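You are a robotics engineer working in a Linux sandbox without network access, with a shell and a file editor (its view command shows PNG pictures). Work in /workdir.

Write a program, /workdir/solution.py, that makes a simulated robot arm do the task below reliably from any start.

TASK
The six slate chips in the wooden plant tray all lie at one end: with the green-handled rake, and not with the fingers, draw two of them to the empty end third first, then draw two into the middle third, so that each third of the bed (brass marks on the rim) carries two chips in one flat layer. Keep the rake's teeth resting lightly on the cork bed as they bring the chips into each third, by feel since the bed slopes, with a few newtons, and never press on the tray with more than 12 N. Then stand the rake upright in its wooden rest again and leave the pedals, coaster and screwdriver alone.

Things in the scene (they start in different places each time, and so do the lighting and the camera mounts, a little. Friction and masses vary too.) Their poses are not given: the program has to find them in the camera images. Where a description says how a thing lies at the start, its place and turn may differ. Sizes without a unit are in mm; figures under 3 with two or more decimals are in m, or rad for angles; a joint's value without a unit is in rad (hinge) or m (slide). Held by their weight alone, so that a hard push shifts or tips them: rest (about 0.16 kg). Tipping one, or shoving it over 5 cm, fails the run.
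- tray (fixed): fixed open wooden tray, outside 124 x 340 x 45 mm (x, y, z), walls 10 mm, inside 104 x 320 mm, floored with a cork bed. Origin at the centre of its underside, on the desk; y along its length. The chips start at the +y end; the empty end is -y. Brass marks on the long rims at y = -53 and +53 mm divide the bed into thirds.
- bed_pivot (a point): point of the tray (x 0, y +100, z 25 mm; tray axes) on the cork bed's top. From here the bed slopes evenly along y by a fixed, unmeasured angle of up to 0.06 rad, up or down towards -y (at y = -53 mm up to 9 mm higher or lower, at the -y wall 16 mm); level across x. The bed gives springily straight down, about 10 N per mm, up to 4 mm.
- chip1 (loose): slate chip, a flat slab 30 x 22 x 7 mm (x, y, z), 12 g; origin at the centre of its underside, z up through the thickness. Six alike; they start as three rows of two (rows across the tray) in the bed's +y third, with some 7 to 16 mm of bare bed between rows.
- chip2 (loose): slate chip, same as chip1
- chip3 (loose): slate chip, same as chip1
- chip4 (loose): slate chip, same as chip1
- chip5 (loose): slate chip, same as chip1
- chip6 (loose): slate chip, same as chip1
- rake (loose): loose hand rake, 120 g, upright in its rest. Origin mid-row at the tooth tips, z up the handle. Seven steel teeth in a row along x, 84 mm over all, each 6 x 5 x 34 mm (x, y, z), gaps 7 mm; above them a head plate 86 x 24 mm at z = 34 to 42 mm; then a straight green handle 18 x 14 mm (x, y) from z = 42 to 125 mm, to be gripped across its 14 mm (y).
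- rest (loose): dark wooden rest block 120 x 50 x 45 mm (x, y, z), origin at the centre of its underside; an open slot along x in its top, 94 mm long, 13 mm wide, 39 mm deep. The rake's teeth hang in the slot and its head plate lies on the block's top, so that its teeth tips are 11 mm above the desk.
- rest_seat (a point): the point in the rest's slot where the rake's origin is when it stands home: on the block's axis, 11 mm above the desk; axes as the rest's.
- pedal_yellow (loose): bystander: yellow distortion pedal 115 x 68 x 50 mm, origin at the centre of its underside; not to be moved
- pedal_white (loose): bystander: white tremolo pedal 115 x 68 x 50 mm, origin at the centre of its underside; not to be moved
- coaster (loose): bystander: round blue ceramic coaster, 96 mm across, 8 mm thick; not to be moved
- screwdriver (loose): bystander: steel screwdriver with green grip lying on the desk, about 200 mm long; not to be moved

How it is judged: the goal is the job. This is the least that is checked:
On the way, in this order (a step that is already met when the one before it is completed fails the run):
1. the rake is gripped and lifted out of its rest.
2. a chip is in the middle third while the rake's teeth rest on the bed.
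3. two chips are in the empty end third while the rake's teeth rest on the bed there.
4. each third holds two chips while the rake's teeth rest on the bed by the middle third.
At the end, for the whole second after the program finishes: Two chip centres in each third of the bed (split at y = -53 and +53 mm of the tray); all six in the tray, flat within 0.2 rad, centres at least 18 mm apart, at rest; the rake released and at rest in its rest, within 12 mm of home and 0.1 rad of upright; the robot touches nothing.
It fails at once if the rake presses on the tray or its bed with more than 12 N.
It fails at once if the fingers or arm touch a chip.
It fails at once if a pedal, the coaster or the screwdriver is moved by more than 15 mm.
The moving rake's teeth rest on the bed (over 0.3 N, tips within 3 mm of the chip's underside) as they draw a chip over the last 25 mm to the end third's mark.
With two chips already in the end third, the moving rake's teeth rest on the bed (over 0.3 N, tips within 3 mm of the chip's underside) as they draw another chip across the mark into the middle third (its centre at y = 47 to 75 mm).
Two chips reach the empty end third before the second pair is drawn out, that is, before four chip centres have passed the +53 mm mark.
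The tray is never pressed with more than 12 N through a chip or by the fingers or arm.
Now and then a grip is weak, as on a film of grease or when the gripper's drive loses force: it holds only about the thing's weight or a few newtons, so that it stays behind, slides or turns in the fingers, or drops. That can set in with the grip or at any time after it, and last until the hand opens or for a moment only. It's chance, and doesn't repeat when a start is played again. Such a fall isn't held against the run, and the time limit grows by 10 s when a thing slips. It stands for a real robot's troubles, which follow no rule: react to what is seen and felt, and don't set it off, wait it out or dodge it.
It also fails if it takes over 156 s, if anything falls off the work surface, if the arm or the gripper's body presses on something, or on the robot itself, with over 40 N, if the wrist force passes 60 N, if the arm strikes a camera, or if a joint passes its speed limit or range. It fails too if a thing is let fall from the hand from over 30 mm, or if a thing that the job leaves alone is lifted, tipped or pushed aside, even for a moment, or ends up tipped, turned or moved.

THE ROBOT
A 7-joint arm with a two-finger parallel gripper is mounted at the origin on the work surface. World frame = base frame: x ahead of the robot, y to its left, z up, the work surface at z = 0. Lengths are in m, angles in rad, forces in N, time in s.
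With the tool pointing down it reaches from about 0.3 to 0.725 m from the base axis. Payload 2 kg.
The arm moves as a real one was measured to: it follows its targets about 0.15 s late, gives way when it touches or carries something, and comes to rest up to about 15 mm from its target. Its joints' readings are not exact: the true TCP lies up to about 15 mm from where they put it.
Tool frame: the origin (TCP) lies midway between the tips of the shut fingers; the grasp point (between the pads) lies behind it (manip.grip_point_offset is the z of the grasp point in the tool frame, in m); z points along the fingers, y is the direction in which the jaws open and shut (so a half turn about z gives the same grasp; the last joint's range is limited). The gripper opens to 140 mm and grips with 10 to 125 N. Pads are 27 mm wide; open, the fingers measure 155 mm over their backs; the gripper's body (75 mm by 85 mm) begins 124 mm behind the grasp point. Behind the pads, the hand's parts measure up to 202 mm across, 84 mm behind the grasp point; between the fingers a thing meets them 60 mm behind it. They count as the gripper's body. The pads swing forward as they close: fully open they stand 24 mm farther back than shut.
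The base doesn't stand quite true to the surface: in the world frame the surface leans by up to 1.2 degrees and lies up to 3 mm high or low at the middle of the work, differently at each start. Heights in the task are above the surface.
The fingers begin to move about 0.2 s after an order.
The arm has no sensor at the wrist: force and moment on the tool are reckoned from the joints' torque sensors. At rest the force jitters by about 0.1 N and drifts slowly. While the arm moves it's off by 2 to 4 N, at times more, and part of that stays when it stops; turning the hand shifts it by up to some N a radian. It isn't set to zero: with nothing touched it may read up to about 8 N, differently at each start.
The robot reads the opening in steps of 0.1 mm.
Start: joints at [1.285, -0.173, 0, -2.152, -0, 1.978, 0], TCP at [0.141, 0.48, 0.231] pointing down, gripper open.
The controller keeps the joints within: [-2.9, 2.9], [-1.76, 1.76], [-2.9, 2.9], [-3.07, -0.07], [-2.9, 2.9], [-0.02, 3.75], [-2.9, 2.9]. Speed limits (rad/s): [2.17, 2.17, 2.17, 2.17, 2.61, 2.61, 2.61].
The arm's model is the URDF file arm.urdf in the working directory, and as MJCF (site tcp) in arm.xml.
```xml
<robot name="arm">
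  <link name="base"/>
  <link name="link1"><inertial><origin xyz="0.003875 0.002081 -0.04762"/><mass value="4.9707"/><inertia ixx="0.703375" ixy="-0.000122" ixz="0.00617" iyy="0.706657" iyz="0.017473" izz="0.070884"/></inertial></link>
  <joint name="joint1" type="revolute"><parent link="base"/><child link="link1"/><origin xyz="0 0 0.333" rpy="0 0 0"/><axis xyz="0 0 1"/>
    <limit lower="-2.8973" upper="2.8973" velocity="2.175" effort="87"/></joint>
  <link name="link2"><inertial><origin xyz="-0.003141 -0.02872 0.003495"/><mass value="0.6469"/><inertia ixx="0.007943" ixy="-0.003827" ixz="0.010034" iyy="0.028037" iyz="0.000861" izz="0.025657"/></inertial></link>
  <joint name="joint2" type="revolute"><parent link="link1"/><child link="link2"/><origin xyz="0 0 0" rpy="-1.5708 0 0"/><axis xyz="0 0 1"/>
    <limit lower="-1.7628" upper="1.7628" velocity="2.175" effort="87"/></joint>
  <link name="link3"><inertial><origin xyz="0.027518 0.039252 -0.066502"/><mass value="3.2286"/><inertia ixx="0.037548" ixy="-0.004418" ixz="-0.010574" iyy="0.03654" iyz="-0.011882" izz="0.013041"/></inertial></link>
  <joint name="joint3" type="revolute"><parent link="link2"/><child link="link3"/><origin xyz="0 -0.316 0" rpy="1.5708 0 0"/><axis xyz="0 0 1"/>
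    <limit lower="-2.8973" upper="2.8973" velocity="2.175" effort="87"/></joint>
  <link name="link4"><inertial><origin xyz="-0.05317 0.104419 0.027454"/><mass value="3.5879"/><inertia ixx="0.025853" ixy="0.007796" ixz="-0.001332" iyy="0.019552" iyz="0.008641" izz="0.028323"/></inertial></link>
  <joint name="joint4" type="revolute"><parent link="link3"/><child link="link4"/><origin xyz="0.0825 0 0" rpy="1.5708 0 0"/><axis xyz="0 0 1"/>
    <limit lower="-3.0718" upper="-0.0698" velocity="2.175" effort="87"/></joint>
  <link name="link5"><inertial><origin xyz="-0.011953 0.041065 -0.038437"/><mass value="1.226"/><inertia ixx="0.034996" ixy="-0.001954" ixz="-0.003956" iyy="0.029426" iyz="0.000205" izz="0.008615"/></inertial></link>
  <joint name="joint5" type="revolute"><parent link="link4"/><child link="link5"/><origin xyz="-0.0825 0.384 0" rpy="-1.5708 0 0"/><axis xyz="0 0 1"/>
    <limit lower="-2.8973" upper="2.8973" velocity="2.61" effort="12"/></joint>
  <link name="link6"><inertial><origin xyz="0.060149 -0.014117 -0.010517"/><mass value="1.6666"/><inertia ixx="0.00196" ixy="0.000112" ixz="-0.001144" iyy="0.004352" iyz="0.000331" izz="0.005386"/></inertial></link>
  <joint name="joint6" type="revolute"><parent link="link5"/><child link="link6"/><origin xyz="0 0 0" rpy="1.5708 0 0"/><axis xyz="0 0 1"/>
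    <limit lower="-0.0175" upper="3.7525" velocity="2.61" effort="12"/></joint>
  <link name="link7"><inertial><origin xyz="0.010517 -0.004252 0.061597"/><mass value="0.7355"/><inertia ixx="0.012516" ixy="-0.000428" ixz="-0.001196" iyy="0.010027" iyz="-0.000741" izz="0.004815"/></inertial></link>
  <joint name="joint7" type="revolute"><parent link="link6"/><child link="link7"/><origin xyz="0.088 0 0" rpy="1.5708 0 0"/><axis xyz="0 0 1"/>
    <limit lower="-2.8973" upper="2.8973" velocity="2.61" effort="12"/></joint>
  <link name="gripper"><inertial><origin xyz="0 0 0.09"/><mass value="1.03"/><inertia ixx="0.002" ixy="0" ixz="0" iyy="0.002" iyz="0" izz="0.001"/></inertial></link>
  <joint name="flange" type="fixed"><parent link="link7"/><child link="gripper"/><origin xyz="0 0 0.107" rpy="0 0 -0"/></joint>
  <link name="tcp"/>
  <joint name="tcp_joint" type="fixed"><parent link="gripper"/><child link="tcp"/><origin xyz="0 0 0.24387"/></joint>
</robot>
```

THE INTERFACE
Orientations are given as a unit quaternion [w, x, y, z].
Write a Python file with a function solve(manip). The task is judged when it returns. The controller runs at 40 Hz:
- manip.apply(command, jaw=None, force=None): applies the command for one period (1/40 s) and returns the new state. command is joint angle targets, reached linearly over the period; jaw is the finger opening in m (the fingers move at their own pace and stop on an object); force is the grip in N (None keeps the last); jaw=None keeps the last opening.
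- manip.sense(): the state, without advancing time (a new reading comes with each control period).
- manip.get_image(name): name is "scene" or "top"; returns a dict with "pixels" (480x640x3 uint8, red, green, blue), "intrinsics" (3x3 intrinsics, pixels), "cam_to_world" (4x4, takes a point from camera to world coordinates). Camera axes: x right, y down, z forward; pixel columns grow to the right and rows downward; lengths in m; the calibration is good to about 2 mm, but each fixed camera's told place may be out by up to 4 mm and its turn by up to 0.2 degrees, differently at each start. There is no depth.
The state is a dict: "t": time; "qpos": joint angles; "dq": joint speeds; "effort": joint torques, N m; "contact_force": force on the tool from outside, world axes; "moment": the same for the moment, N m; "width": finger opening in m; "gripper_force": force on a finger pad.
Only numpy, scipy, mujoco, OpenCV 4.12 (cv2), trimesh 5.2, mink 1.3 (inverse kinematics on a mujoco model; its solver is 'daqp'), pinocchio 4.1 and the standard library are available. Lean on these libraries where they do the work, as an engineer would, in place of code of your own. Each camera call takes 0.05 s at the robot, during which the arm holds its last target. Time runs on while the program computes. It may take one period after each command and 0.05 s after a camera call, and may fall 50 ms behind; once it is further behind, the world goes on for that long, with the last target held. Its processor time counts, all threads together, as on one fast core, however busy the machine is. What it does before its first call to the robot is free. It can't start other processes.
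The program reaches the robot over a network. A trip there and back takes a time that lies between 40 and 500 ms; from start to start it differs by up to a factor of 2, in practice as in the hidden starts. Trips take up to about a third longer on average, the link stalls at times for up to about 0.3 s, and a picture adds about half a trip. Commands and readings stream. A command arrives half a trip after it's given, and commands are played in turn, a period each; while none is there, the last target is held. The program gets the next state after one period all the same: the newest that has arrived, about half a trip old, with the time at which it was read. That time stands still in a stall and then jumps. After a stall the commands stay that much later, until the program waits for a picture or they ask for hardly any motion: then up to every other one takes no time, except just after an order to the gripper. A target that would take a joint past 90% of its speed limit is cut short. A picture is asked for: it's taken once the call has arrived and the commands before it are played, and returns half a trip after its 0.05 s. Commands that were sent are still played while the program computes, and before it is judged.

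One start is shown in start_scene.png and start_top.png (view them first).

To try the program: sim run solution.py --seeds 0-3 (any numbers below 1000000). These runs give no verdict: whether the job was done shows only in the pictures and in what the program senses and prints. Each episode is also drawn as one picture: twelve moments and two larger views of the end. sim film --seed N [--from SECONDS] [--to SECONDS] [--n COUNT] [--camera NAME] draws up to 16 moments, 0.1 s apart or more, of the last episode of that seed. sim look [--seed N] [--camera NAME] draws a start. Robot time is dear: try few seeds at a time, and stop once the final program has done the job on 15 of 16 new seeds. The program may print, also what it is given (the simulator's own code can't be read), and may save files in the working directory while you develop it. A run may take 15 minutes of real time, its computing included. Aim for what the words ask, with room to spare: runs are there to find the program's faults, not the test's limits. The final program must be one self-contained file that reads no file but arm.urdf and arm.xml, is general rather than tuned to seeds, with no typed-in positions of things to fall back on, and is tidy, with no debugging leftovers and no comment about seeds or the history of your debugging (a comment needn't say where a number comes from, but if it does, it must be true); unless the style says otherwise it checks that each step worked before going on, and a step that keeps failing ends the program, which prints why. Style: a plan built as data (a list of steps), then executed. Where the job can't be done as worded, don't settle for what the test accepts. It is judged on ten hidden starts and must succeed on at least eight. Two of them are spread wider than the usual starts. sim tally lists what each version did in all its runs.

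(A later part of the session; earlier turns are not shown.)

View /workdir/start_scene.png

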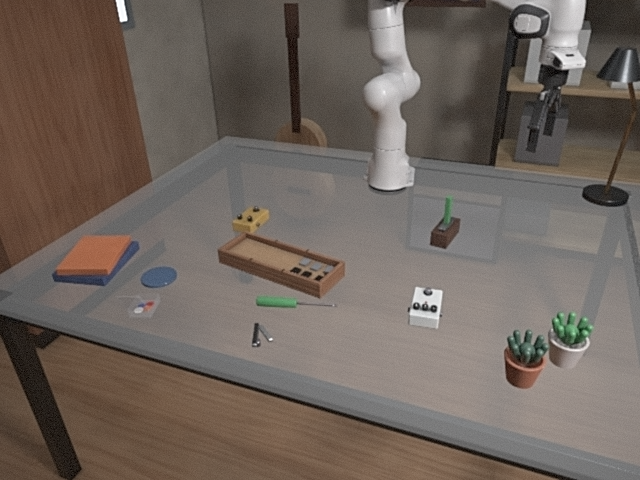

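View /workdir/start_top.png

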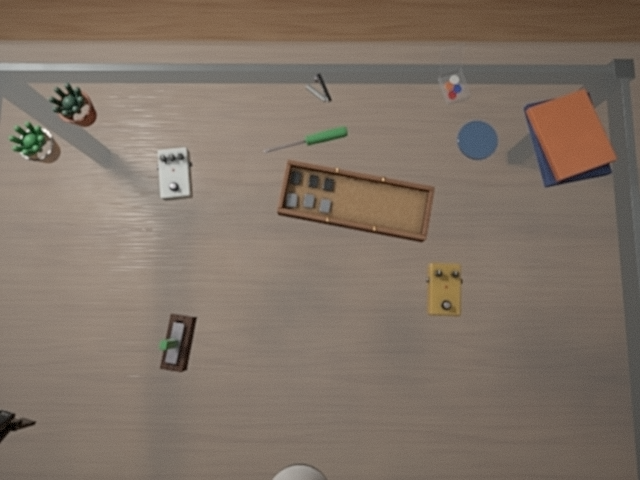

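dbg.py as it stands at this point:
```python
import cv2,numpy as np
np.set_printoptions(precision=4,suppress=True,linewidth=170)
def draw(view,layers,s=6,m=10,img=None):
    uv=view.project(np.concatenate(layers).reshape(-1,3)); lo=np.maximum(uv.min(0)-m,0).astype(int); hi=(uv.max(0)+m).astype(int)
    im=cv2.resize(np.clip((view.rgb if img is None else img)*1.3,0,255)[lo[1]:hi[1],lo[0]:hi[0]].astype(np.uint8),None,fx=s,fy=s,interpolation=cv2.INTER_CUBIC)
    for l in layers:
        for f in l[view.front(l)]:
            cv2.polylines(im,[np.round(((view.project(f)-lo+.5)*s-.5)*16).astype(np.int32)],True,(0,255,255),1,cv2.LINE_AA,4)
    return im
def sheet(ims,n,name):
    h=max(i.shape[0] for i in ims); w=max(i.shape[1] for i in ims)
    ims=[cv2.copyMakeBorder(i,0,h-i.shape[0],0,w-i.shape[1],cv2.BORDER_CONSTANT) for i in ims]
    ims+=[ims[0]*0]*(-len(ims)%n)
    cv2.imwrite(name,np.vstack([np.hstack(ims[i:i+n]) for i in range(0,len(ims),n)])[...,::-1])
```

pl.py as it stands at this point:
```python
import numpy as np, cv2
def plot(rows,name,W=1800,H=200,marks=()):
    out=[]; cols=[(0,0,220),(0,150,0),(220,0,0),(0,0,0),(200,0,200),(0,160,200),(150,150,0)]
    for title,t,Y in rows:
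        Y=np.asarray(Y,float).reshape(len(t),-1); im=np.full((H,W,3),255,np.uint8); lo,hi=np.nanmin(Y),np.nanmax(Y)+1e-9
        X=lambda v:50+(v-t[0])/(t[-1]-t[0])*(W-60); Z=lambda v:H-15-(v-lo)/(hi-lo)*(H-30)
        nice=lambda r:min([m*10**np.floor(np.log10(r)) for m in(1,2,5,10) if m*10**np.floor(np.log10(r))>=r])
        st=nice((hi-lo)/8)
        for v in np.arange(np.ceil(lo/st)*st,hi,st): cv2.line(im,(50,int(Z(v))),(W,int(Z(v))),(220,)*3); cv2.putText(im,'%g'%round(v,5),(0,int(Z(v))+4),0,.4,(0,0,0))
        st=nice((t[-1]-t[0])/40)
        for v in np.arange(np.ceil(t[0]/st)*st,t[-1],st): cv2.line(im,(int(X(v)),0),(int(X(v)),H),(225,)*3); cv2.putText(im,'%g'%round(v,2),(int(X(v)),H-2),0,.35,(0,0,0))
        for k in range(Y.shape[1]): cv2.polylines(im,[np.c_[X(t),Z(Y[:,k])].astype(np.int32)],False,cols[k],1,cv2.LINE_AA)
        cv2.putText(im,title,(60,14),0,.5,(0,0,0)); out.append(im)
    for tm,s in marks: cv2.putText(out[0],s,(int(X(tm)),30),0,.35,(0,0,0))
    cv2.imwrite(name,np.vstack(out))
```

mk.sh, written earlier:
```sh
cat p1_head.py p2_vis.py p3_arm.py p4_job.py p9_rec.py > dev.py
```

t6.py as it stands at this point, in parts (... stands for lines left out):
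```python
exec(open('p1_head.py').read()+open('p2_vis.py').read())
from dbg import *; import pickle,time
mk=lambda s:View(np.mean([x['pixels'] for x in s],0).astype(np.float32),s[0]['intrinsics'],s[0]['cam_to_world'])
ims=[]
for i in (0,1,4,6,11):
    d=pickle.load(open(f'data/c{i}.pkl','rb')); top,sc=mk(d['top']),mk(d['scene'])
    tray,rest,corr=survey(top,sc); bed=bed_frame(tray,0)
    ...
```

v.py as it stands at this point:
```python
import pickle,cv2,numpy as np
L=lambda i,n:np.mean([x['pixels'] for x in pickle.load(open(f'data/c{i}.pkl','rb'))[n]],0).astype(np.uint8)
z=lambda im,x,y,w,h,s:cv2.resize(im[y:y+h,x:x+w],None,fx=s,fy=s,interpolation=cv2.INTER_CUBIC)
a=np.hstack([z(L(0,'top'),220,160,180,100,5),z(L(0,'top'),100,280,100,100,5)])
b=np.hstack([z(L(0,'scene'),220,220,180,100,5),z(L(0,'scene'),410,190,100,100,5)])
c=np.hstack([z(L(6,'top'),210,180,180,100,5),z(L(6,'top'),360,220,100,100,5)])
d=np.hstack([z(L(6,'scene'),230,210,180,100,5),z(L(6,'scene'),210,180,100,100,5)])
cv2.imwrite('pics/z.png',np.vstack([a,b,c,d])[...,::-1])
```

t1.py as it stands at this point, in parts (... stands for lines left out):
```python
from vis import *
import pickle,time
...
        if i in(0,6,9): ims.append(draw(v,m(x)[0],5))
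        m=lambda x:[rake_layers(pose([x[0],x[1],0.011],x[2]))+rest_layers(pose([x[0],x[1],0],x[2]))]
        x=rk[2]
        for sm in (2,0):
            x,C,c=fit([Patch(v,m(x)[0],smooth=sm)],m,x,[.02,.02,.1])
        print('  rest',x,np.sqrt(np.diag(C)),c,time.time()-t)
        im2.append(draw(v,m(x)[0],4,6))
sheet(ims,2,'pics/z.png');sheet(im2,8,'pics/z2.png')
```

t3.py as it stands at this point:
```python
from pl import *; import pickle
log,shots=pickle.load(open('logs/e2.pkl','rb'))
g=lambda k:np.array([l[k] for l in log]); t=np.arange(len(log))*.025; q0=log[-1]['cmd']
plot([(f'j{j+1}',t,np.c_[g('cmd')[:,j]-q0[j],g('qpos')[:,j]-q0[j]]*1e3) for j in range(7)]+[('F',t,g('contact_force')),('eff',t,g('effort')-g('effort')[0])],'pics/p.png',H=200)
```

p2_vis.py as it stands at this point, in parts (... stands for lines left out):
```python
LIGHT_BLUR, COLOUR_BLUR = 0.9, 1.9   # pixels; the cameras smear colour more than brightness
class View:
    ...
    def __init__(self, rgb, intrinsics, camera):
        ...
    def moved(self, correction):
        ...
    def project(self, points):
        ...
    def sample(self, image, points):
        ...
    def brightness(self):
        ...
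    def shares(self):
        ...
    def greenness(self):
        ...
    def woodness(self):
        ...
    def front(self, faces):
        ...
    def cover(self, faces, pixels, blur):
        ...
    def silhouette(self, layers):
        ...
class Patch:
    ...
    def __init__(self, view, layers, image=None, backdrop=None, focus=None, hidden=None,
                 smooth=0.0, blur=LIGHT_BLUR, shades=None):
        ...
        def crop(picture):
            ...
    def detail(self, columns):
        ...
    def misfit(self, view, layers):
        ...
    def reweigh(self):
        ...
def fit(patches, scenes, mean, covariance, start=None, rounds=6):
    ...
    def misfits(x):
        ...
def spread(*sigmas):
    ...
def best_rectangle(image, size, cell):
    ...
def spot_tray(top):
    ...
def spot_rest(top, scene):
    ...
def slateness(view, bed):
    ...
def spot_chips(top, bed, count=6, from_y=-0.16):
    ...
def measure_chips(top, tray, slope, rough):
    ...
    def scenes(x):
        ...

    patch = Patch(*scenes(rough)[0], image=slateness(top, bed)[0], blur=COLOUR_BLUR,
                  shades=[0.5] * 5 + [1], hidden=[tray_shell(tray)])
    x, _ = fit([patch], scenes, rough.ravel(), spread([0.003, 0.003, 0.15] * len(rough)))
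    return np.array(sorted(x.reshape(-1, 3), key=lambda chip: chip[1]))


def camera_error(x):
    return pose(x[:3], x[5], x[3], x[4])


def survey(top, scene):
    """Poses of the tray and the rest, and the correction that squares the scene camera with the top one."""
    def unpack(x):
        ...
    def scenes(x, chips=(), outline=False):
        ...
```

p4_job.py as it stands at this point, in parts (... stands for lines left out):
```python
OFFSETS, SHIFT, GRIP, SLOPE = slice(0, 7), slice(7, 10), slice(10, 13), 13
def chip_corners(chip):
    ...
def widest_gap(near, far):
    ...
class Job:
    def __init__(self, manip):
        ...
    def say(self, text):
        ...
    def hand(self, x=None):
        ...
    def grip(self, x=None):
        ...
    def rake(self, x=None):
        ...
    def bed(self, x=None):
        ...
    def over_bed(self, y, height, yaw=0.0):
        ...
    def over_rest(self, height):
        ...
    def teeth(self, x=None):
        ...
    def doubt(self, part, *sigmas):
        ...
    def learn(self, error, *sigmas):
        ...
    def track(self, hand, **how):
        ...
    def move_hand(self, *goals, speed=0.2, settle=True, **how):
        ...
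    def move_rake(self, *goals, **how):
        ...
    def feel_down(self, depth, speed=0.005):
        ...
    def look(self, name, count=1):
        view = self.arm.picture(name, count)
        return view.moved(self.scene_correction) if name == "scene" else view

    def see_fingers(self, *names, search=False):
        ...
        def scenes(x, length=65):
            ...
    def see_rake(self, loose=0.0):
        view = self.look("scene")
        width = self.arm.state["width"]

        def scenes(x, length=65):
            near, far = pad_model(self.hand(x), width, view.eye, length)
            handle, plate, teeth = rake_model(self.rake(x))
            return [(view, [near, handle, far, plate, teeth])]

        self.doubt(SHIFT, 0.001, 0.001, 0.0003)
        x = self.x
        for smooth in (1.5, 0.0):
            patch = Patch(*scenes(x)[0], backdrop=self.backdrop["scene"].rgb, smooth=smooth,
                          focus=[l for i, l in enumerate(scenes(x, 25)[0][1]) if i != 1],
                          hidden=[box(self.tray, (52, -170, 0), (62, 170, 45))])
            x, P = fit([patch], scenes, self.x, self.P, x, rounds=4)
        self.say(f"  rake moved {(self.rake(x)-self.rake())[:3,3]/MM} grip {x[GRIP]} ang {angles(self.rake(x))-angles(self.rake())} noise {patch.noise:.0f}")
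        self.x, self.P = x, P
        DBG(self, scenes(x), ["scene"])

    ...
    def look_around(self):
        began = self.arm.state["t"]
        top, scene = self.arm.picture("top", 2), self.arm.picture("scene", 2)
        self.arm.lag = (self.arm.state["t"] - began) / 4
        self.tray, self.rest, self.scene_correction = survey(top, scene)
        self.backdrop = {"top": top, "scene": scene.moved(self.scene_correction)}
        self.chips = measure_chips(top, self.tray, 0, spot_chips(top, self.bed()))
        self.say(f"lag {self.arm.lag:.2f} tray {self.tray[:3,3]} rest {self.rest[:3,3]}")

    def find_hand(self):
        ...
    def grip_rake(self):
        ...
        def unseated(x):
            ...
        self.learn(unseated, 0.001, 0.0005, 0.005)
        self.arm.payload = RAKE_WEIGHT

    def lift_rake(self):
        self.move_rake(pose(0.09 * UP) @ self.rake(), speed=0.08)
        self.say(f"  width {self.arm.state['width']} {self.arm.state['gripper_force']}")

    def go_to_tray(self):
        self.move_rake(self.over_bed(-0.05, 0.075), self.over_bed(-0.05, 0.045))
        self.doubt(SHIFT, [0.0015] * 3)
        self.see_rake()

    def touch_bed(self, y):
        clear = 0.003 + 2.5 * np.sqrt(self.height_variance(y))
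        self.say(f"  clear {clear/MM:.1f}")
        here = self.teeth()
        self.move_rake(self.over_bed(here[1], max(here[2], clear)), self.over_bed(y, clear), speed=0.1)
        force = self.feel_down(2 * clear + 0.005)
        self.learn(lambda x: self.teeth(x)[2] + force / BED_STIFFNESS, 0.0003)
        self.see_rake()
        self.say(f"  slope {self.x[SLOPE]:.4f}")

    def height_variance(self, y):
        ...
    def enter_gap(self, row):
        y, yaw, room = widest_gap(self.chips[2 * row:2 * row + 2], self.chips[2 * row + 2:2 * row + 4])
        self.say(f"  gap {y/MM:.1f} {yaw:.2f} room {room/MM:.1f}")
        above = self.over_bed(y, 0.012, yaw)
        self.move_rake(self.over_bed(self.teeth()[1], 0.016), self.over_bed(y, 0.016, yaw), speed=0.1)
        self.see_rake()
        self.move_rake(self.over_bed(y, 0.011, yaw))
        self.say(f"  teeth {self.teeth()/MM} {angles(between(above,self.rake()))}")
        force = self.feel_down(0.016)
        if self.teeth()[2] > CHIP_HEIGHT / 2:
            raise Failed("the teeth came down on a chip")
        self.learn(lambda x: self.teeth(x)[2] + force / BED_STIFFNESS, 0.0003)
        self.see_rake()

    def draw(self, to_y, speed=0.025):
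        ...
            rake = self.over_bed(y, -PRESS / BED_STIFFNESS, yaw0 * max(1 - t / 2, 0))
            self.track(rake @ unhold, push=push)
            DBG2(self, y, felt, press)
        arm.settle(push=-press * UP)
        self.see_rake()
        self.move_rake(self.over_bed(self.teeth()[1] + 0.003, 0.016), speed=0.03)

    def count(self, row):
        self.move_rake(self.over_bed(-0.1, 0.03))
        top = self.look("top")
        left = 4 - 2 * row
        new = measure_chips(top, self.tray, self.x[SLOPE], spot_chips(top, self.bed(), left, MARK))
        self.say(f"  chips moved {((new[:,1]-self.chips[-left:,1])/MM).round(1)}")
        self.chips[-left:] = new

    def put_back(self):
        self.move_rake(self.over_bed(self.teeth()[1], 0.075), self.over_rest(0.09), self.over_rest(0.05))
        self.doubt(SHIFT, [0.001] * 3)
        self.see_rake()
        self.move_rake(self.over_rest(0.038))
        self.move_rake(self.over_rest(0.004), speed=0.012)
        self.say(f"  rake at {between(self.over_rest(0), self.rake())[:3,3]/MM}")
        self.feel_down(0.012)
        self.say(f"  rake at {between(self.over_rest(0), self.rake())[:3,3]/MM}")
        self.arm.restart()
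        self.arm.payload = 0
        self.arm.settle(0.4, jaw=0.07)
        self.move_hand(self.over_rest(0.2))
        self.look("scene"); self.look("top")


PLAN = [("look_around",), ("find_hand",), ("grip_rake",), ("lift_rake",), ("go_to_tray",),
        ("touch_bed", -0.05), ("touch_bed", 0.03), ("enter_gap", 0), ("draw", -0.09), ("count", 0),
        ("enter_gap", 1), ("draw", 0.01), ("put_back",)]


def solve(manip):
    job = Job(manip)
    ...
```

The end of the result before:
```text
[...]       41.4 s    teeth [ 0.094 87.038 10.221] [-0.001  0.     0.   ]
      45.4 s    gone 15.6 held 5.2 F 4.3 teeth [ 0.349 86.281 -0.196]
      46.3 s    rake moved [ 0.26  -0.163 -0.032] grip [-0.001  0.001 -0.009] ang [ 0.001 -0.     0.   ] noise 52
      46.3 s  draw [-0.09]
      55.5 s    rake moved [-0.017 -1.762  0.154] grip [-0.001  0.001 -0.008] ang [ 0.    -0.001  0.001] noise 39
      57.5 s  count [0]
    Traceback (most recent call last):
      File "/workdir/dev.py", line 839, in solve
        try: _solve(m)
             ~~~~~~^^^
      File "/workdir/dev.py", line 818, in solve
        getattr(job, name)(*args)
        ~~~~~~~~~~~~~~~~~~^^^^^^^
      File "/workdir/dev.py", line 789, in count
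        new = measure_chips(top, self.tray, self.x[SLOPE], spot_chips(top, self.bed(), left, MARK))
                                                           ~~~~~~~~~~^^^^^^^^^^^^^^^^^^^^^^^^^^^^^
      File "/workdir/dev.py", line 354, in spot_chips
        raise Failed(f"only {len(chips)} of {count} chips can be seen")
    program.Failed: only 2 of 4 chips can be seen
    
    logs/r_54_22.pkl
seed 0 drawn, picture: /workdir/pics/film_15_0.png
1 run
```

```bash
cd /workdir; cat > show.py <<'E'
exec(open('p1_head.py').read()+open('p2_vis.py').read()+open('p3_arm.py').read())
from dbg import *; from pl import plot; import pickle,sys
R=pickle.load(open(sys.argv[1],'rb')); ims=[]
for f in R['fits']:
    v=View(f['rgb'].astype(np.float32),f['K'],f['cam']); a=draw(v,f['layers'],4,8); b=draw(v,f['layers'],4,8,)
    uv=v.project(np.concatenate(f['layers']).reshape(-1,3)); lo=np.maximum(uv.min(0)-8,0).astype(int); hi=(uv.max(0)+8).astype(int)
    b=cv2.resize(np.clip(v.rgb*1.3,0,255)[lo[1]:hi[1],lo[0]:hi[0]].astype(np.uint8),None,fx=4,fy=4,interpolation=cv2.INTER_CUBIC)
    cv2.putText(b,'%.1f'%f['t'],(2,14),0,.5,(255,255,0)); ims.append(np.hstack([a,b]))
sheet(ims,5,'pics/z.png')
sheet([s[1]['pixels'] for s in R['shots'] if s[0]=='top'][-2:]+[s[1]['pixels'] for s in R['shots'] if s[0]=='scene'][-2:],2,'pics/z2.png')
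L=R['log']; g=lambda k:np.array([l[k] for l in L]); t=g('t'); rows=[('F',t,g('contact_force')),('w',t,np.clip(g('width'),0,.02)*1e3),('gf',t,g('gripper_force'))]
plot(rows,'pics/p.png')
if R['draw']:
    D=np.array(R['draw']); t=np.arange(len(D))*.025
    plot([('felt,press',t,D[:,2:4]),('x,z',t,D[:,[4,6]]*1e3),('ylag',t,(D[:,5]-D[:,1])*1e3),('y',t,D[:,5]*1e3),('ang',t,D[:,7:10])],'pics/p2.png')
    cv2.imwrite('pics/p.png',np.vstack([cv2.imread('pics/p.png'),cv2.imread('pics/p2.png')]))
E
python show.py logs/r_54_22.pkl
```

View /workdir/pics/z.png

View /workdir/pics/z2.png

View /workdir/pics/p.png

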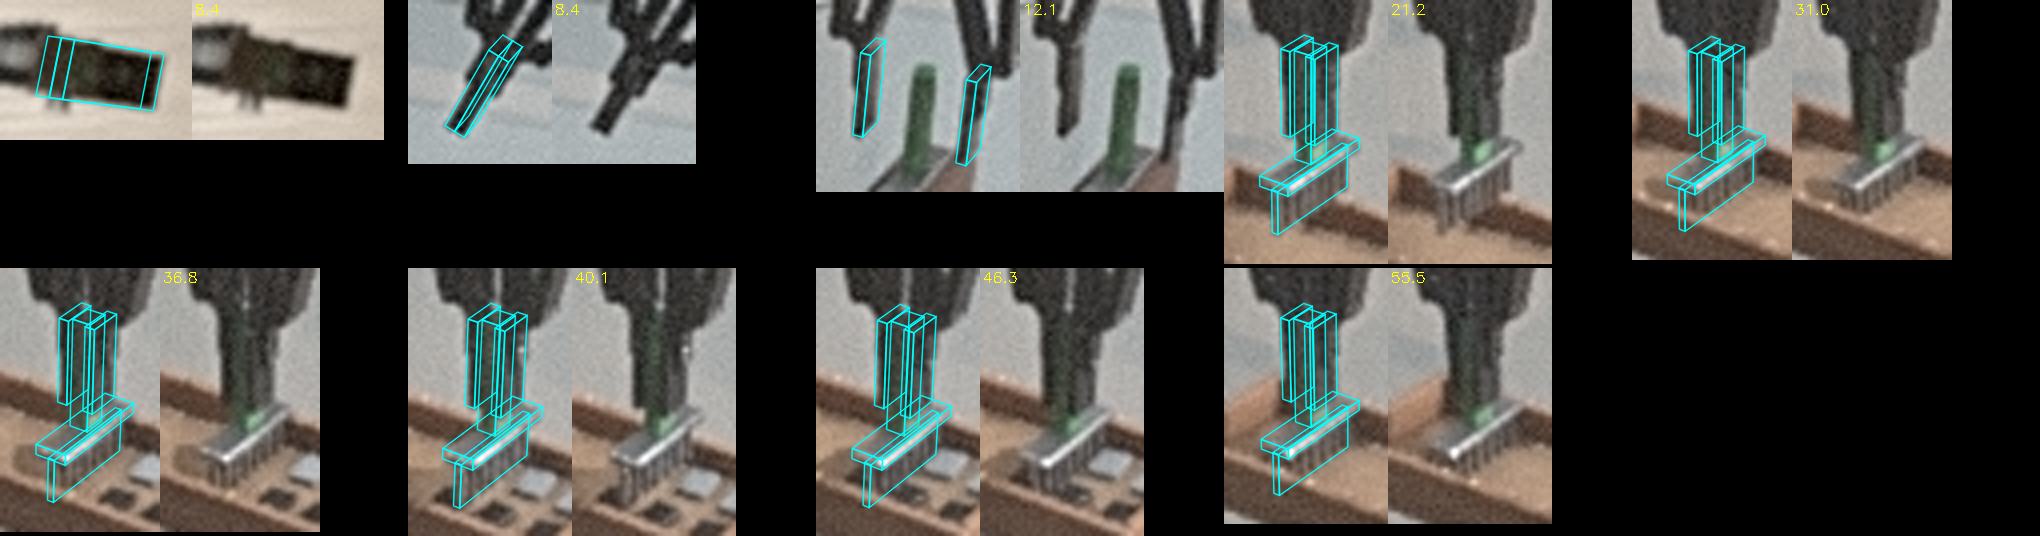

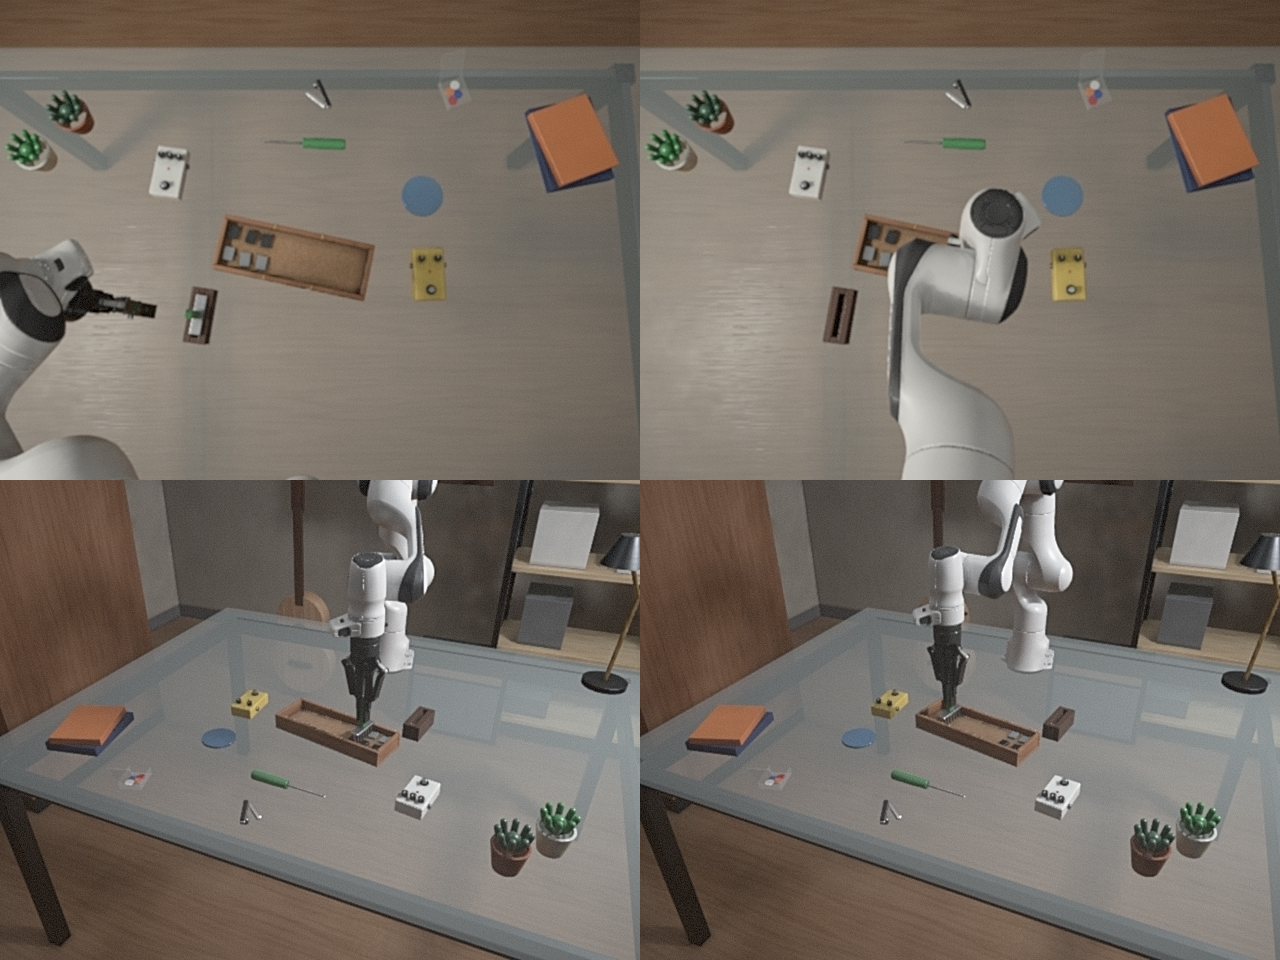

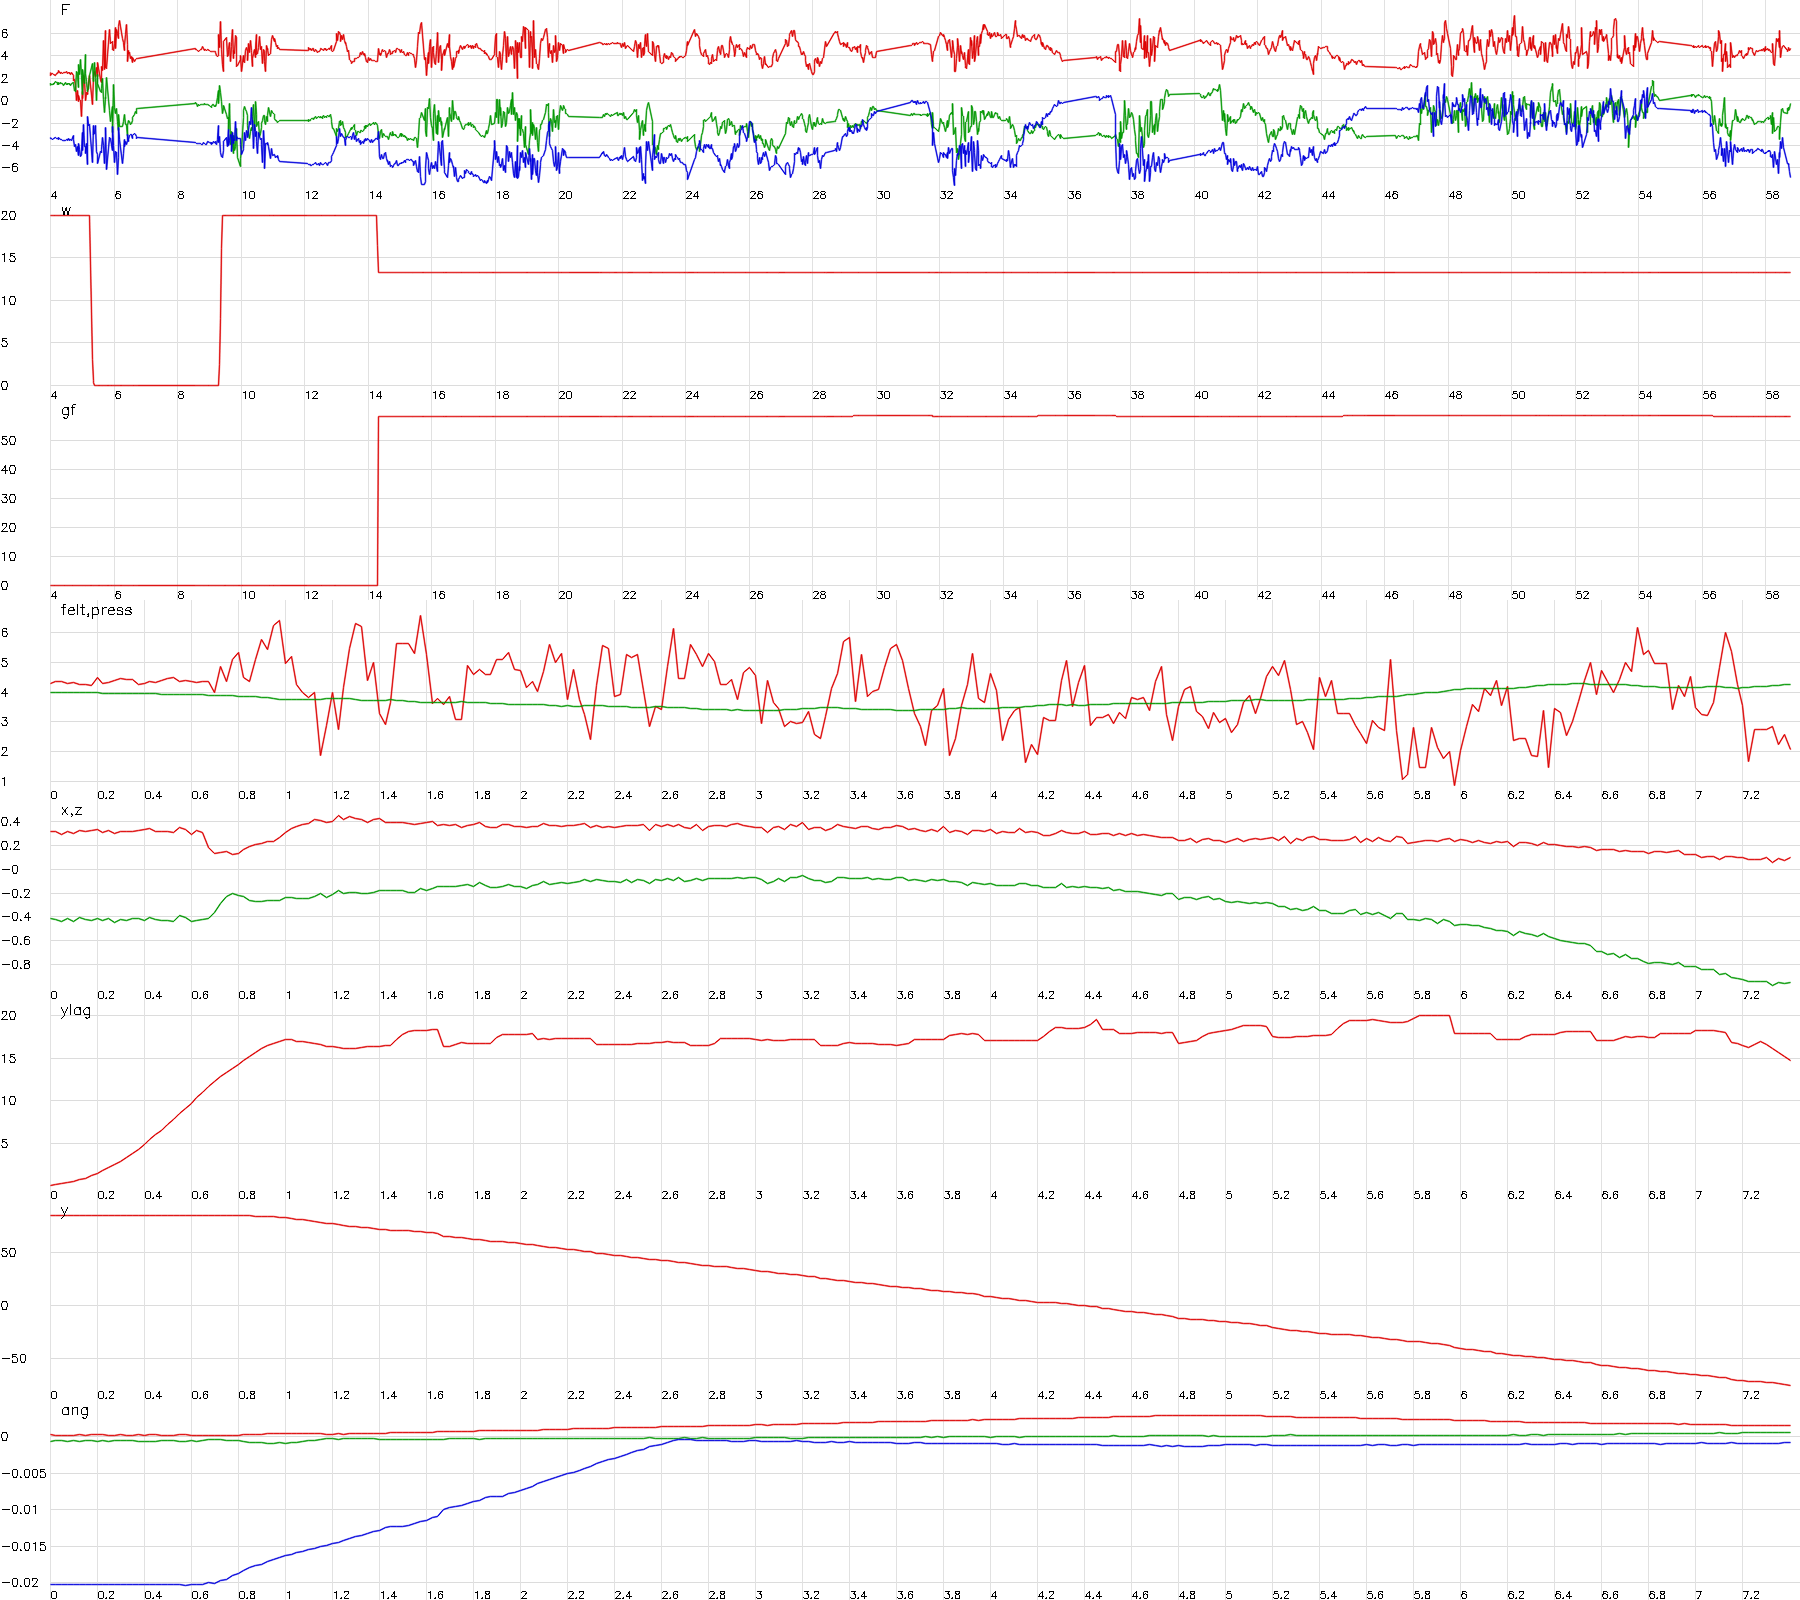

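```bash
cd /workdir; python - <<'E'
s=open('p2_vis.py').read()
a=s.index('def camera_error')
s=s[:a]+'''def square_on_chips(scene, tray, chips):
    """The small pan that puts the chips, as measured from above, where the scene camera sees them."""
    boxes = [chip_box(bed_frame(tray, 0), chip) for chip in chips]

    def scenes(x):
        return [(scene.moved(pose(roll=x[0], pitch=x[1])), [tray_shell(tray)] + boxes)]

    x, _ = fit([Patch(*scenes([0, 0])[0], focus=boxes)], scenes, np.zeros(2), spread(0.001, 0.001))
    return pose(roll=x[0], pitch=x[1])


'''+s[a:]
open('p2_vis.py','w').write(s)
s=open('p4_job.py').read()
a=s.index('    def count('); b=s.index('    def put_back')
s=s[:a]+'''    def count(self):
        end = complex(*place(self.tray, [0, 0.17, 0])[:2]), complex(*place(self.tray, [0, -0.17, 0])[:2])
        spot = min(abs(self.tray[0, 3]), 0.58) * np.exp(1j * (max(np.angle(end)) + 0.15))
        aside = self.over_bed(0, 0.075)
        aside[:2, 3] = spot.real, spot.imag
        y0 = self.teeth()[1]
        self.move_rake(self.over_bed(y0, 0.075), aside, settle=False)
        top = self.look("top")
        self.chips = measure_chips(top, self.tray, self.x[SLOPE], spot_chips(top, self.bed()))
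        self.say(f"  chips {(self.chips[:,1]/MM).round(1)} x {(self.chips[:,0]/MM).round(0)} {self.chips[:,2].round(2)}")

'''+s[b:]
s=s.replace('''        self.say(f"lag''','''        self.chip_correction = square_on_chips(self.backdrop["scene"], self.tray, self.chips)
        self.at_tray = False
        self.say(f"pan {angles(self.chip_correction)*1400} lag''')
s=s.replace('''        return view.moved(self.scene_correction) if name == "scene" else view''','''        if name == "scene":
            view = view.moved(self.scene_correction)
            view = view.moved(self.chip_correction) if self.at_tray else view
        return view''')
s=s.replace('''    def go_to_tray(self):
        self.move_rake(self.over_bed(-0.05, 0.075), self.over_bed(-0.05, 0.045))''','''    def go_to_tray(self):
        self.at_tray = True
        self.move_rake(self.over_bed(0.02, 0.075), self.over_bed(0.02, 0.045))''')
s=s.replace('''        self.move_rake(self.over_bed(self.teeth()[1], 0.016), self.over_bed(y, 0.016, yaw), speed=0.1)''','''        if self.teeth()[2] > 0.04:
            self.move_rake(self.over_bed(y, 0.075, yaw), self.over_bed(y, 0.016, yaw))
        else:
            self.move_rake(self.over_bed(self.teeth()[1], 0.016), self.over_bed(y, 0.016, yaw), speed=0.1)''')
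s=s.replace('''        self.move_rake(self.over_bed(self.teeth()[1], 0.075), self.over_rest(0.09), self.over_rest(0.05))''','''        self.at_tray = False
        self.move_rake(self.over_rest(0.09), self.over_rest(0.05))''')
s=s.replace('''        self.see_rake()
        self.move_rake(self.over_bed(self.teeth()[1] + 0.003''','''        self.see_rake()
        self.say(f"  chip should be at {self.teeth()[1]/MM-13.5:.1f}")
        self.backdrop["rest"] = self.last
        self.move_rake(self.over_bed(self.teeth()[1] + 0.003''')
s=s.replace('''        view = self.look("scene")
''','''        view = self.last = self.look("scene")
''').replace('backdrop=self.backdrop["scene"].rgb','backdrop=self.backdrop["scene" if self.at_tray else "empty"].rgb')
s=s.replace('''        self.doubt(SHIFT, [0.0015] * 3)
        self.see_rake()
''','''        self.doubt(SHIFT, [0.0015] * 3)
        self.see_rake()
''').replace('self.backdrop["rest"] = self.last','self.backdrop.setdefault("empty", self.last if self.rest[1, 3] > 0 else self.gapview)').replace('''        self.move_rake(self.over_bed(y, 0.011, yaw))''','''        self.gapview = self.last
        self.move_rake(self.over_bed(y, 0.011, yaw))''')
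s=s.replace('''("touch_bed", -0.05), ("touch_bed", 0.03)''','''("touch_bed", 0.02), ("touch_bed", -0.05)''').replace('("count", 0)','("count",)').replace('("put_back",)','("count",), ("put_back",)')
open('p4_job.py','w').write(s)
E
sh mk.sh; sim run dev.py --seeds 0-3
```

```text
seed 0: ran (97.42 s, 1.94 s of it while the program computed)
  peaks (forces smoothed over 0.04 s; joint_speed as a share of its limit): {'wrist_N': 25.97, 'joint_speed': 0.45}
  printed:
       0.0 s  look_around []
       3.1 s  pan [ 0.538 -0.083  0.   ] lag 0.76 tray [0.54  0.019 0.   ] rest [0.414 0.225 0.005]
       3.1 s  find_hand []
       8.4 s    fingers moved [-4.039 10.15  -6.568]
       8.4 s  grip_rake []
      12.0 s    fingers moved [ 0.085 -1.447  0.969]
      13.3 s    hand at [ 0.097  0.072 -0.053] [-0.001 -0.    -0.   ]
      14.7 s    width 0.013231000000000001 58.29281687736511
      14.7 s  lift_rake []
      17.1 s    width 0.013231000000000001 58.29584240913391
      17.1 s  go_to_tray []
      20.8 s    rake moved [-0.698 -2.513 -0.072] grip [-0.001  0.001 -0.005] ang [ 0.002 -0.008 -0.001] noise 39
      20.8 s  touch_bed [0.02]
      20.8 s    clear 11.3
      27.4 s    gone 18.1 held 4.5 F 4.7 teeth [ 1.441 19.543 -2.173]
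      28.2 s    rake moved [ 0.064 -0.774 -0.057] grip [-0.001  0.001 -0.006] ang [ 0.001 -0.001 -0.   ] noise 42
      28.2 s    slope 0.0211
      28.2 s  touch_bed [-0.05]
      28.2 s    clear 5.5
      33.9 s    gone 11.1 held 3.5 F 5.2 teeth [  0.789 -50.868  -2.663]
      34.8 s    rake moved [-0.024 -0.693 -0.013] grip [-0.001  0.001 -0.008] ang [ 0.    -0.001  0.001] noise 38
      34.8 s    slope 0.0441
      34.8 s  enter_gap [0]
      34.8 s    gap 86.7 -0.02 room 2.5
      39.0 s    rake moved [-0.274  1.399 -0.092] grip [-0.001  0.001 -0.007] ang [ 0.001 -0.001 -0.   ] noise 45
      40.3 s    teeth [ 0.206 86.699 10.193] [-0.001  0.     0.   ]
      44.0 s    gone 14.4 held 4.8 F 5.2 teeth [ 0.416 86.071  0.634]
      45.0 s    rake moved [ 0.613 -0.108 -0.098] grip [-0.001  0.001 -0.008] ang [ 0.001 -0.     0.   ] noise 50
      45.0 s  draw [-0.09]
      54.2 s    rake moved [-0.12  -1.769  0.136] grip [-0.001  0.001 -0.008] ang [ 0.    -0.001  0.001] noise 38
      54.2 s    chip should be at -106.0
      56.1 s  count []
      59.6 s    chips [-100.5 -100.2  104.7  106.5  144.3  145.2] x [ 23. -27.  25. -27. -22.  27.] [-0.07 -0.01 -0.12  0.12  0.    0.05]
      59.6 s  enter_gap [1]
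      59.6 s    gap 126.2 0.00 room 4.6
      63.2 s    rake moved [ 0.384  2.07  -0.166] grip [-0.001  0.001 -0.007] ang [ 0.002 -0.     0.001] noise 53
      64.5 s    teeth [  0.111 126.393  10.431] [-0.001  0.    -0.   ]
      68.4 s    gone 15.1 held 4.3 F 6.0 teeth [  0.339 125.667  -0.399]
      69.3 s    rake moved [-0.028 -0.069 -0.025] grip [-0.001  0.001 -0.007] ang [ 0.    -0.     0.001] noise 59
      69.3 s  draw [0.01]
      76.0 s    rake moved [-0.061 -0.78   0.025] grip [-0.001  0.001 -0.008] ang [ 0.001 -0.001  0.   ] noise 41
      76.0 s    chip should be at -4.1
      78.0 s  count []
      81.2 s    chips [-100.5 -100.3    0.5    0.7  144.4  145.2] x [ 23. -27.  24. -28. -22.  27.] [-0.04 -0.01  0.02 -0.    0.01  0.05]
      81.2 s  put_back []
      84.4 s    rake moved [-0.918  2.446  0.367] grip [-0.001  0.001 -0.009] ang [ 0.001 -0.001  0.001] noise 36
      89.8 s    rake at [ 5.744  4.071 29.345]
      90.8 s    gone 0.5 held 2.2 F -4.0 teeth [-160.081  180.489   12.704]
      90.8 s    rake at [ 6.82   4.898 31.021]
    logs/r_54_22.pkl
seed 1: ran (92.17 s, 1.88 s of it while the program computed)
  peaks (forces smoothed over 0.04 s; joint_speed as a share of its limit): {'wrist_N': 3.91, 'joint_speed': 0.47}
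  printed:
       0.0 s  look_around []
       2.5 s  pan [ 2.484 -0.818  0.   ] lag 0.63 tray [ 0.655 -0.     0.   ] rest [0.387 0.358 0.002]
       2.5 s  find_hand []
       7.3 s    fingers moved [-13.085  12.356  -7.15 ]
       7.3 s  grip_rake []
      10.4 s    fingers moved [-0.373 -0.679  0.689]
      11.6 s    hand at [ 0.206 -0.211  0.171] [-0.001 -0.001  0.   ]
      12.8 s    width 0.013231000000000001 58.278783559799194
      12.8 s  lift_rake []
      15.0 s    width 0.013231000000000001 58.27498912811279
      15.0 s  go_to_tray []
      19.6 s    rake moved [-3.15  -1.16   3.436] grip [-0.001  0.     0.001] ang [-0.004 -0.002  0.008] noise 29
      19.6 s  touch_bed [0.02]
      19.6 s    clear 11.4
      24.9 s    gone 12.8 held 4.2 F 4.7 teeth [ 0.013 20.225  1.937]
      25.6 s    rake moved [-0.397 -1.145  0.097] grip [-0.002  0.    -0.001] ang [ 0.001 -0.002  0.003] noise 31
      25.6 s    slope -0.0273
      25.6 s  touch_bed [-0.05]
      25.6 s    clear 5.6
      30.7 s    gone 10.6 held 3.8 F 3.4 teeth [ -0.177 -50.517  -1.6  ]
      31.4 s    rake moved [-0.923 -0.556 -0.035] grip [-0.003  0.    -0.003] ang [ 0.002 -0.003 -0.003] noise 39
      31.4 s    slope -0.0144
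      31.4 s  enter_gap [0]
      31.4 s    gap 85.0 -0.02 room 2.6
      35.2 s    rake moved [ 0.962  1.184 -0.193] grip [-0.003  0.    -0.003] ang [-0.    -0.001  0.001] noise 47
      36.5 s    teeth [-0.258 84.79  10.179] [ 0.001  0.001 -0.   ]
      40.1 s    gone 14.5 held 4.0 F 5.2 teeth [-0.338 84.927 -0.332]
      40.8 s    rake moved [ 0.139 -0.499 -0.077] grip [-0.003  0.    -0.004] ang [ 0.001 -0.001  0.   ] noise 43
      40.8 s  draw [-0.09]
      49.7 s    rake moved [-0.983 -0.611  0.093] grip [-0.003  0.    -0.003] ang [0.    0.    0.001] noise 41
      49.7 s    chip should be at -103.4
      51.5 s  count []
      55.0 s    chips [-101.7 -101.4  102.7  103.1  142.3  143.1] x [-26.  27.  24. -23.  21. -25.] [ 0.01  0.01  0.07 -0.11 -0.02  0.03]
      55.0 s  enter_gap [1]
      55.0 s    gap 123.3 -0.01 room 5.5
      58.4 s    rake moved [ 0.697  0.65  -0.277] grip [-0.003  0.    -0.003] ang [ 0. -0.  0.] noise 61
      59.6 s    teeth [ -0.244 123.251  10.134] [-0.     0.001 -0.   ]
      63.4 s    gone 15.1 held 4.1 F 3.7 teeth [ -0.325 123.409  -0.909]
      64.0 s    rake moved [-0.117 -0.091 -0.078] grip [-0.002  0.001 -0.003] ang [ 0.001 -0.    -0.   ] noise 56
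      64.0 s  draw [0.01]
      70.5 s    rake moved [-0.508 -0.227 -0.005] grip [-0.002  0.001 -0.003] ang [ 0. -0.  0.] noise 51
      70.5 s    chip should be at -3.2
      72.3 s  count []
      75.3 s    chips [-101.6 -101.1   -2.4   -2.3  142.3  143.1] x [-26.  26.  24. -22.  21. -25.] [ 0.    0.02  0.02 -0.   -0.01  0.02]
      75.3 s  put_back []
      78.8 s    rake moved [ 0.839  1.893 -1.283] grip [-0.002  0.001 -0.002] ang [ 0.     0.001 -0.001] noise 41
      83.9 s    rake at [-0.142 -0.062  3.701]
      86.3 s    gone 8.1 held 4.3 F 5.3 teeth [-191.489  404.078   -9.162]
      86.3 s    rake at [ 0.539  0.451 -0.134]
    logs/r_65_36.pkl
seed 2: ran (96.1 s, 1.82 s of it while the program computed)
  peaks (forces smoothed over 0.04 s; joint_speed as a share of its limit): {'wrist_N': 4.55, 'joint_speed': 0.44}
  printed:
       0.0 s  look_around []
       2.8 s  pan [0.638 0.375 0.   ] lag 0.70 tray [0.449 0.06  0.   ] rest [0.368 0.332 0.003]
       2.8 s  find_hand []
       7.8 s    fingers moved [-5.409  6.372 -4.385]
       7.8 s  grip_rake []
      11.1 s    fingers moved [ 1.352 -1.091 -0.239]
      12.4 s    hand at [ 0.11   0.208 -0.06 ] [-0.002 -0.     0.001]
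      13.7 s    width 0.013231000000000001 58.349164724349976
      13.7 s  lift_rake []
      16.0 s    width 0.013231000000000001 58.32946836948395
      16.0 s  go_to_tray []
      20.1 s    rake moved [-0.719 -0.53   0.402] grip [-0.    -0.     0.004] ang [-0.001  0.003  0.009] noise 36
      20.1 s  touch_bed [0.02]
      20.1 s    clear 11.3
      26.5 s    gone 17.5 held 4.3 F 4.9 teeth [ 0.366 19.352 -2.59 ]
      27.4 s    rake moved [-0.088 -0.787  0.211] grip [ 0.    -0.     0.004] ang [ 0.     0.001 -0.   ] noise 51
      27.4 s    slope 0.0227
      27.4 s  touch_bed [-0.05]
      27.4 s    clear 5.5
      32.8 s    gone 10.4 held 4.1 F 3.9 teeth [  0.535 -50.428  -1.106]
      33.6 s    rake moved [ 0.09  -0.982  0.27 ] grip [0.    0.    0.003] ang [-0.    -0.    -0.001] noise 46
      33.6 s    slope 0.0283
      33.6 s  enter_gap [0]
      33.6 s    gap 86.4 0.00 room 2.8
      37.6 s    rake moved [-0.181  1.834 -0.033] grip [ 0.    -0.     0.004] ang [ 0.001 -0.001  0.001] noise 43
      38.9 s    teeth [ 0.091 86.313 10.394] [-0.001  0.001  0.   ]
      43.0 s    gone 15.9 held 4.9 F 6.8 teeth [ 0.081 85.76  -0.514]
      43.7 s    rake moved [ 0.706 -0.151 -0.093] grip [ 0.    -0.     0.004] ang [0.    0.001 0.001] noise 51
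      43.7 s  draw [-0.09]
      52.8 s    rake moved [-0.136 -1.746  0.306] grip [ 0.    -0.     0.005] ang [-0.     0.    -0.001] noise 47
      52.8 s    chip should be at -108.1
      54.6 s  count []
      58.0 s    chips [-103.9 -103.   104.7  105.7  141.7  143.6] x [-24.  27. -23.  26. -23.  25.] [-0.01 -0.03  0.13 -0.07 -0.06 -0.02]
      58.0 s  enter_gap [1]
      58.0 s    gap 123.8 0.01 room 3.6
      61.5 s    rake moved [ 0.329  1.75  -0.1  ] grip [ 0.    -0.     0.006] ang [0. 0. 0.] noise 46
      62.8 s    teeth [ -0.125 123.77   10.339] [-0.001  0.001 -0.   ]
      67.1 s    gone 16.0 held 4.8 F 4.2 teeth [ -0.179 123.242  -0.857]
      67.8 s    rake moved [0.184 0.013 0.025] grip [ 0.    -0.     0.006] ang [ 0.  0. -0.] noise 64
      67.8 s  draw [0.01]
      74.5 s    rake moved [-0.151 -0.613  0.153] grip [ 0.    -0.     0.006] ang [ 0.     0.001 -0.001] noise 43
      74.5 s    chip should be at -6.1
      76.3 s  count []
      79.2 s    chips [-103.8 -103.1   -3.6   -2.4  141.7  143.5] x [-24.  27. -23.  26. -23.  25.] [-0.02 -0.03 -0.02 -0.04 -0.06 -0.  ]
      79.2 s  put_back []
      82.3 s    rake moved [-0.606  0.371  0.297] grip [ 0.    -0.     0.006] ang [ 0.001 -0.001  0.001] noise 50
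      87.6 s    rake at [ 0.14  -0.306  3.822]
      89.8 s    gone 6.9 held 4.4 F 7.2 teeth [-127.841  252.353  -16.738]
      89.8 s    rake at [ 0.25  -0.239  1.311]
    logs/r_45_33.pkl
seed 3: ran (92.31 s, 1.8 s of it while the program computed)
  peaks (forces smoothed over 0.04 s; joint_speed as a share of its limit): {'wrist_N': 3.75, 'joint_speed': 0.55}
  printed:
       0.0 s  look_around []
       2.5 s  pan [ 0.515  0.063 -0.   ] lag 0.64 tray [ 0.648 -0.099  0.   ] rest [ 0.547  0.37  -0.003]
       2.5 s  find_hand []
       7.1 s    fingers moved [-9.792  7.951 -9.647]
       7.1 s  grip_rake []
      10.3 s    fingers moved [ 0.801 -1.678  0.201]
      11.5 s    hand at [ 0.063  0.347 -0.193] [-0.001 -0.001  0.002]
      12.7 s    width 0.013231000000000001 58.251104950904846
      12.7 s  lift_rake []
      15.2 s    width 0.0131 59.836875200271606
      15.2 s  go_to_tray []
      19.9 s    rake moved [-0.556 -1.995  0.274] grip [-0.001 -0.002  0.001] ang [-0.001 -0.001  0.012] noise 40
      19.9 s  touch_bed [0.02]
      19.9 s    clear 11.4
      25.2 s    gone 12.5 held 3.9 F 4.2 teeth [ 0.188 19.867  2.177]
      25.9 s    rake moved [ 0.162 -0.624 -0.291] grip [-0.001 -0.003 -0.001] ang [ 0.001 -0.001 -0.001] noise 42
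      25.9 s    slope -0.0248
      25.9 s  touch_bed [-0.05]
      25.9 s    clear 5.5
      30.7 s    gone 8.8 held 3.3 F 3.9 teeth [  0.52  -49.891  -0.163]
      31.4 s    rake moved [-0.563 -0.989  0.068] grip [-0.002 -0.003 -0.002] ang [ 0.    -0.001 -0.   ] noise 37
      31.4 s    slope -0.0256
      31.4 s  enter_gap [0]
      31.4 s    gap 86.6 0.00 room 4.1
      35.3 s    rake moved [ 0.19   1.61  -0.168] grip [-0.002 -0.003 -0.002] ang [ 0.    -0.001  0.   ] noise 49
      36.5 s    teeth [ 0.084 85.904 10.472] [ 0.  0. -0.]
      40.2 s    gone 15.0 held 3.8 F 6.7 teeth [ 0.067 86.271 -0.757]
      40.9 s    rake moved [ 0.658  0.148 -0.062] grip [-0.002 -0.003 -0.004] ang [ 0.001 -0.001 -0.001] noise 55
      40.9 s  draw [-0.09]
      49.8 s    rake moved [-0.226 -1.803  0.296] grip [-0.002 -0.003 -0.003] ang [-0.001 -0.    -0.001] noise 43
      49.8 s    chip should be at -106.6
      51.5 s  count []
      55.1 s    chips [-103.1 -102.3  105.   105.3  140.6  141.1] x [-21.  26. -24.  26.  21. -25.] [-0.01 -0.07 -0.06 -0.11 -0.03  0.06]
      55.1 s  enter_gap [1]
      55.1 s    gap 123.5 0.00 room 3.1
      58.4 s    rake moved [ 0.234  2.171 -0.186] grip [-0.002 -0.003 -0.002] ang [ 0.    -0.001  0.001] noise 46
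      59.6 s    teeth [  0.051 122.82   10.523] [-0.     0.    -0.001]
      63.5 s    gone 15.4 held 4.1 F 5.6 teeth [  0.039 123.258  -0.729]
      64.2 s    rake moved [ 0.354 -0.028 -0.018] grip [-0.002 -0.003 -0.003] ang [ 0.001 -0.002 -0.   ] noise 54
      64.2 s  draw [0.01]
      70.8 s    rake moved [-0.312 -0.846  0.15 ] grip [-0.002 -0.003 -0.004] ang [ 0.    -0.001 -0.001] noise 42
      70.8 s    chip should be at -5.9
      72.5 s  count []
      75.6 s    chips [-103.1 -102.2   -4.1   -3.4  140.4  141.1] x [-21.  26. -22.  28.  21. -25.] [-0.01 -0.07 -0.   -0.02 -0.02  0.06]
      75.6 s  put_back []
      79.2 s    rake moved [ 0.598  0.145 -0.714] grip [-0.002 -0.003 -0.003] ang [ 0.002  0.001 -0.003] noise 58
      84.3 s    rake at [-0.053  0.563  4.041]
      86.3 s    gone 6.1 held 4.4 F 5.5 teeth [-84.237 473.813  -1.453]
      86.3 s    rake at [0.533 1.041 2.35 ]
    logs/r_65_37.pkl
seed 0 drawn, picture: /workdir/pics/film_19_0.png
seed 1 drawn, picture: /workdir/pics/film_19_1.png
seed 2 drawn, picture: /workdir/pics/film_19_2.png
seed 3 drawn, picture: /workdir/pics/film_19_3.png
4 run
```

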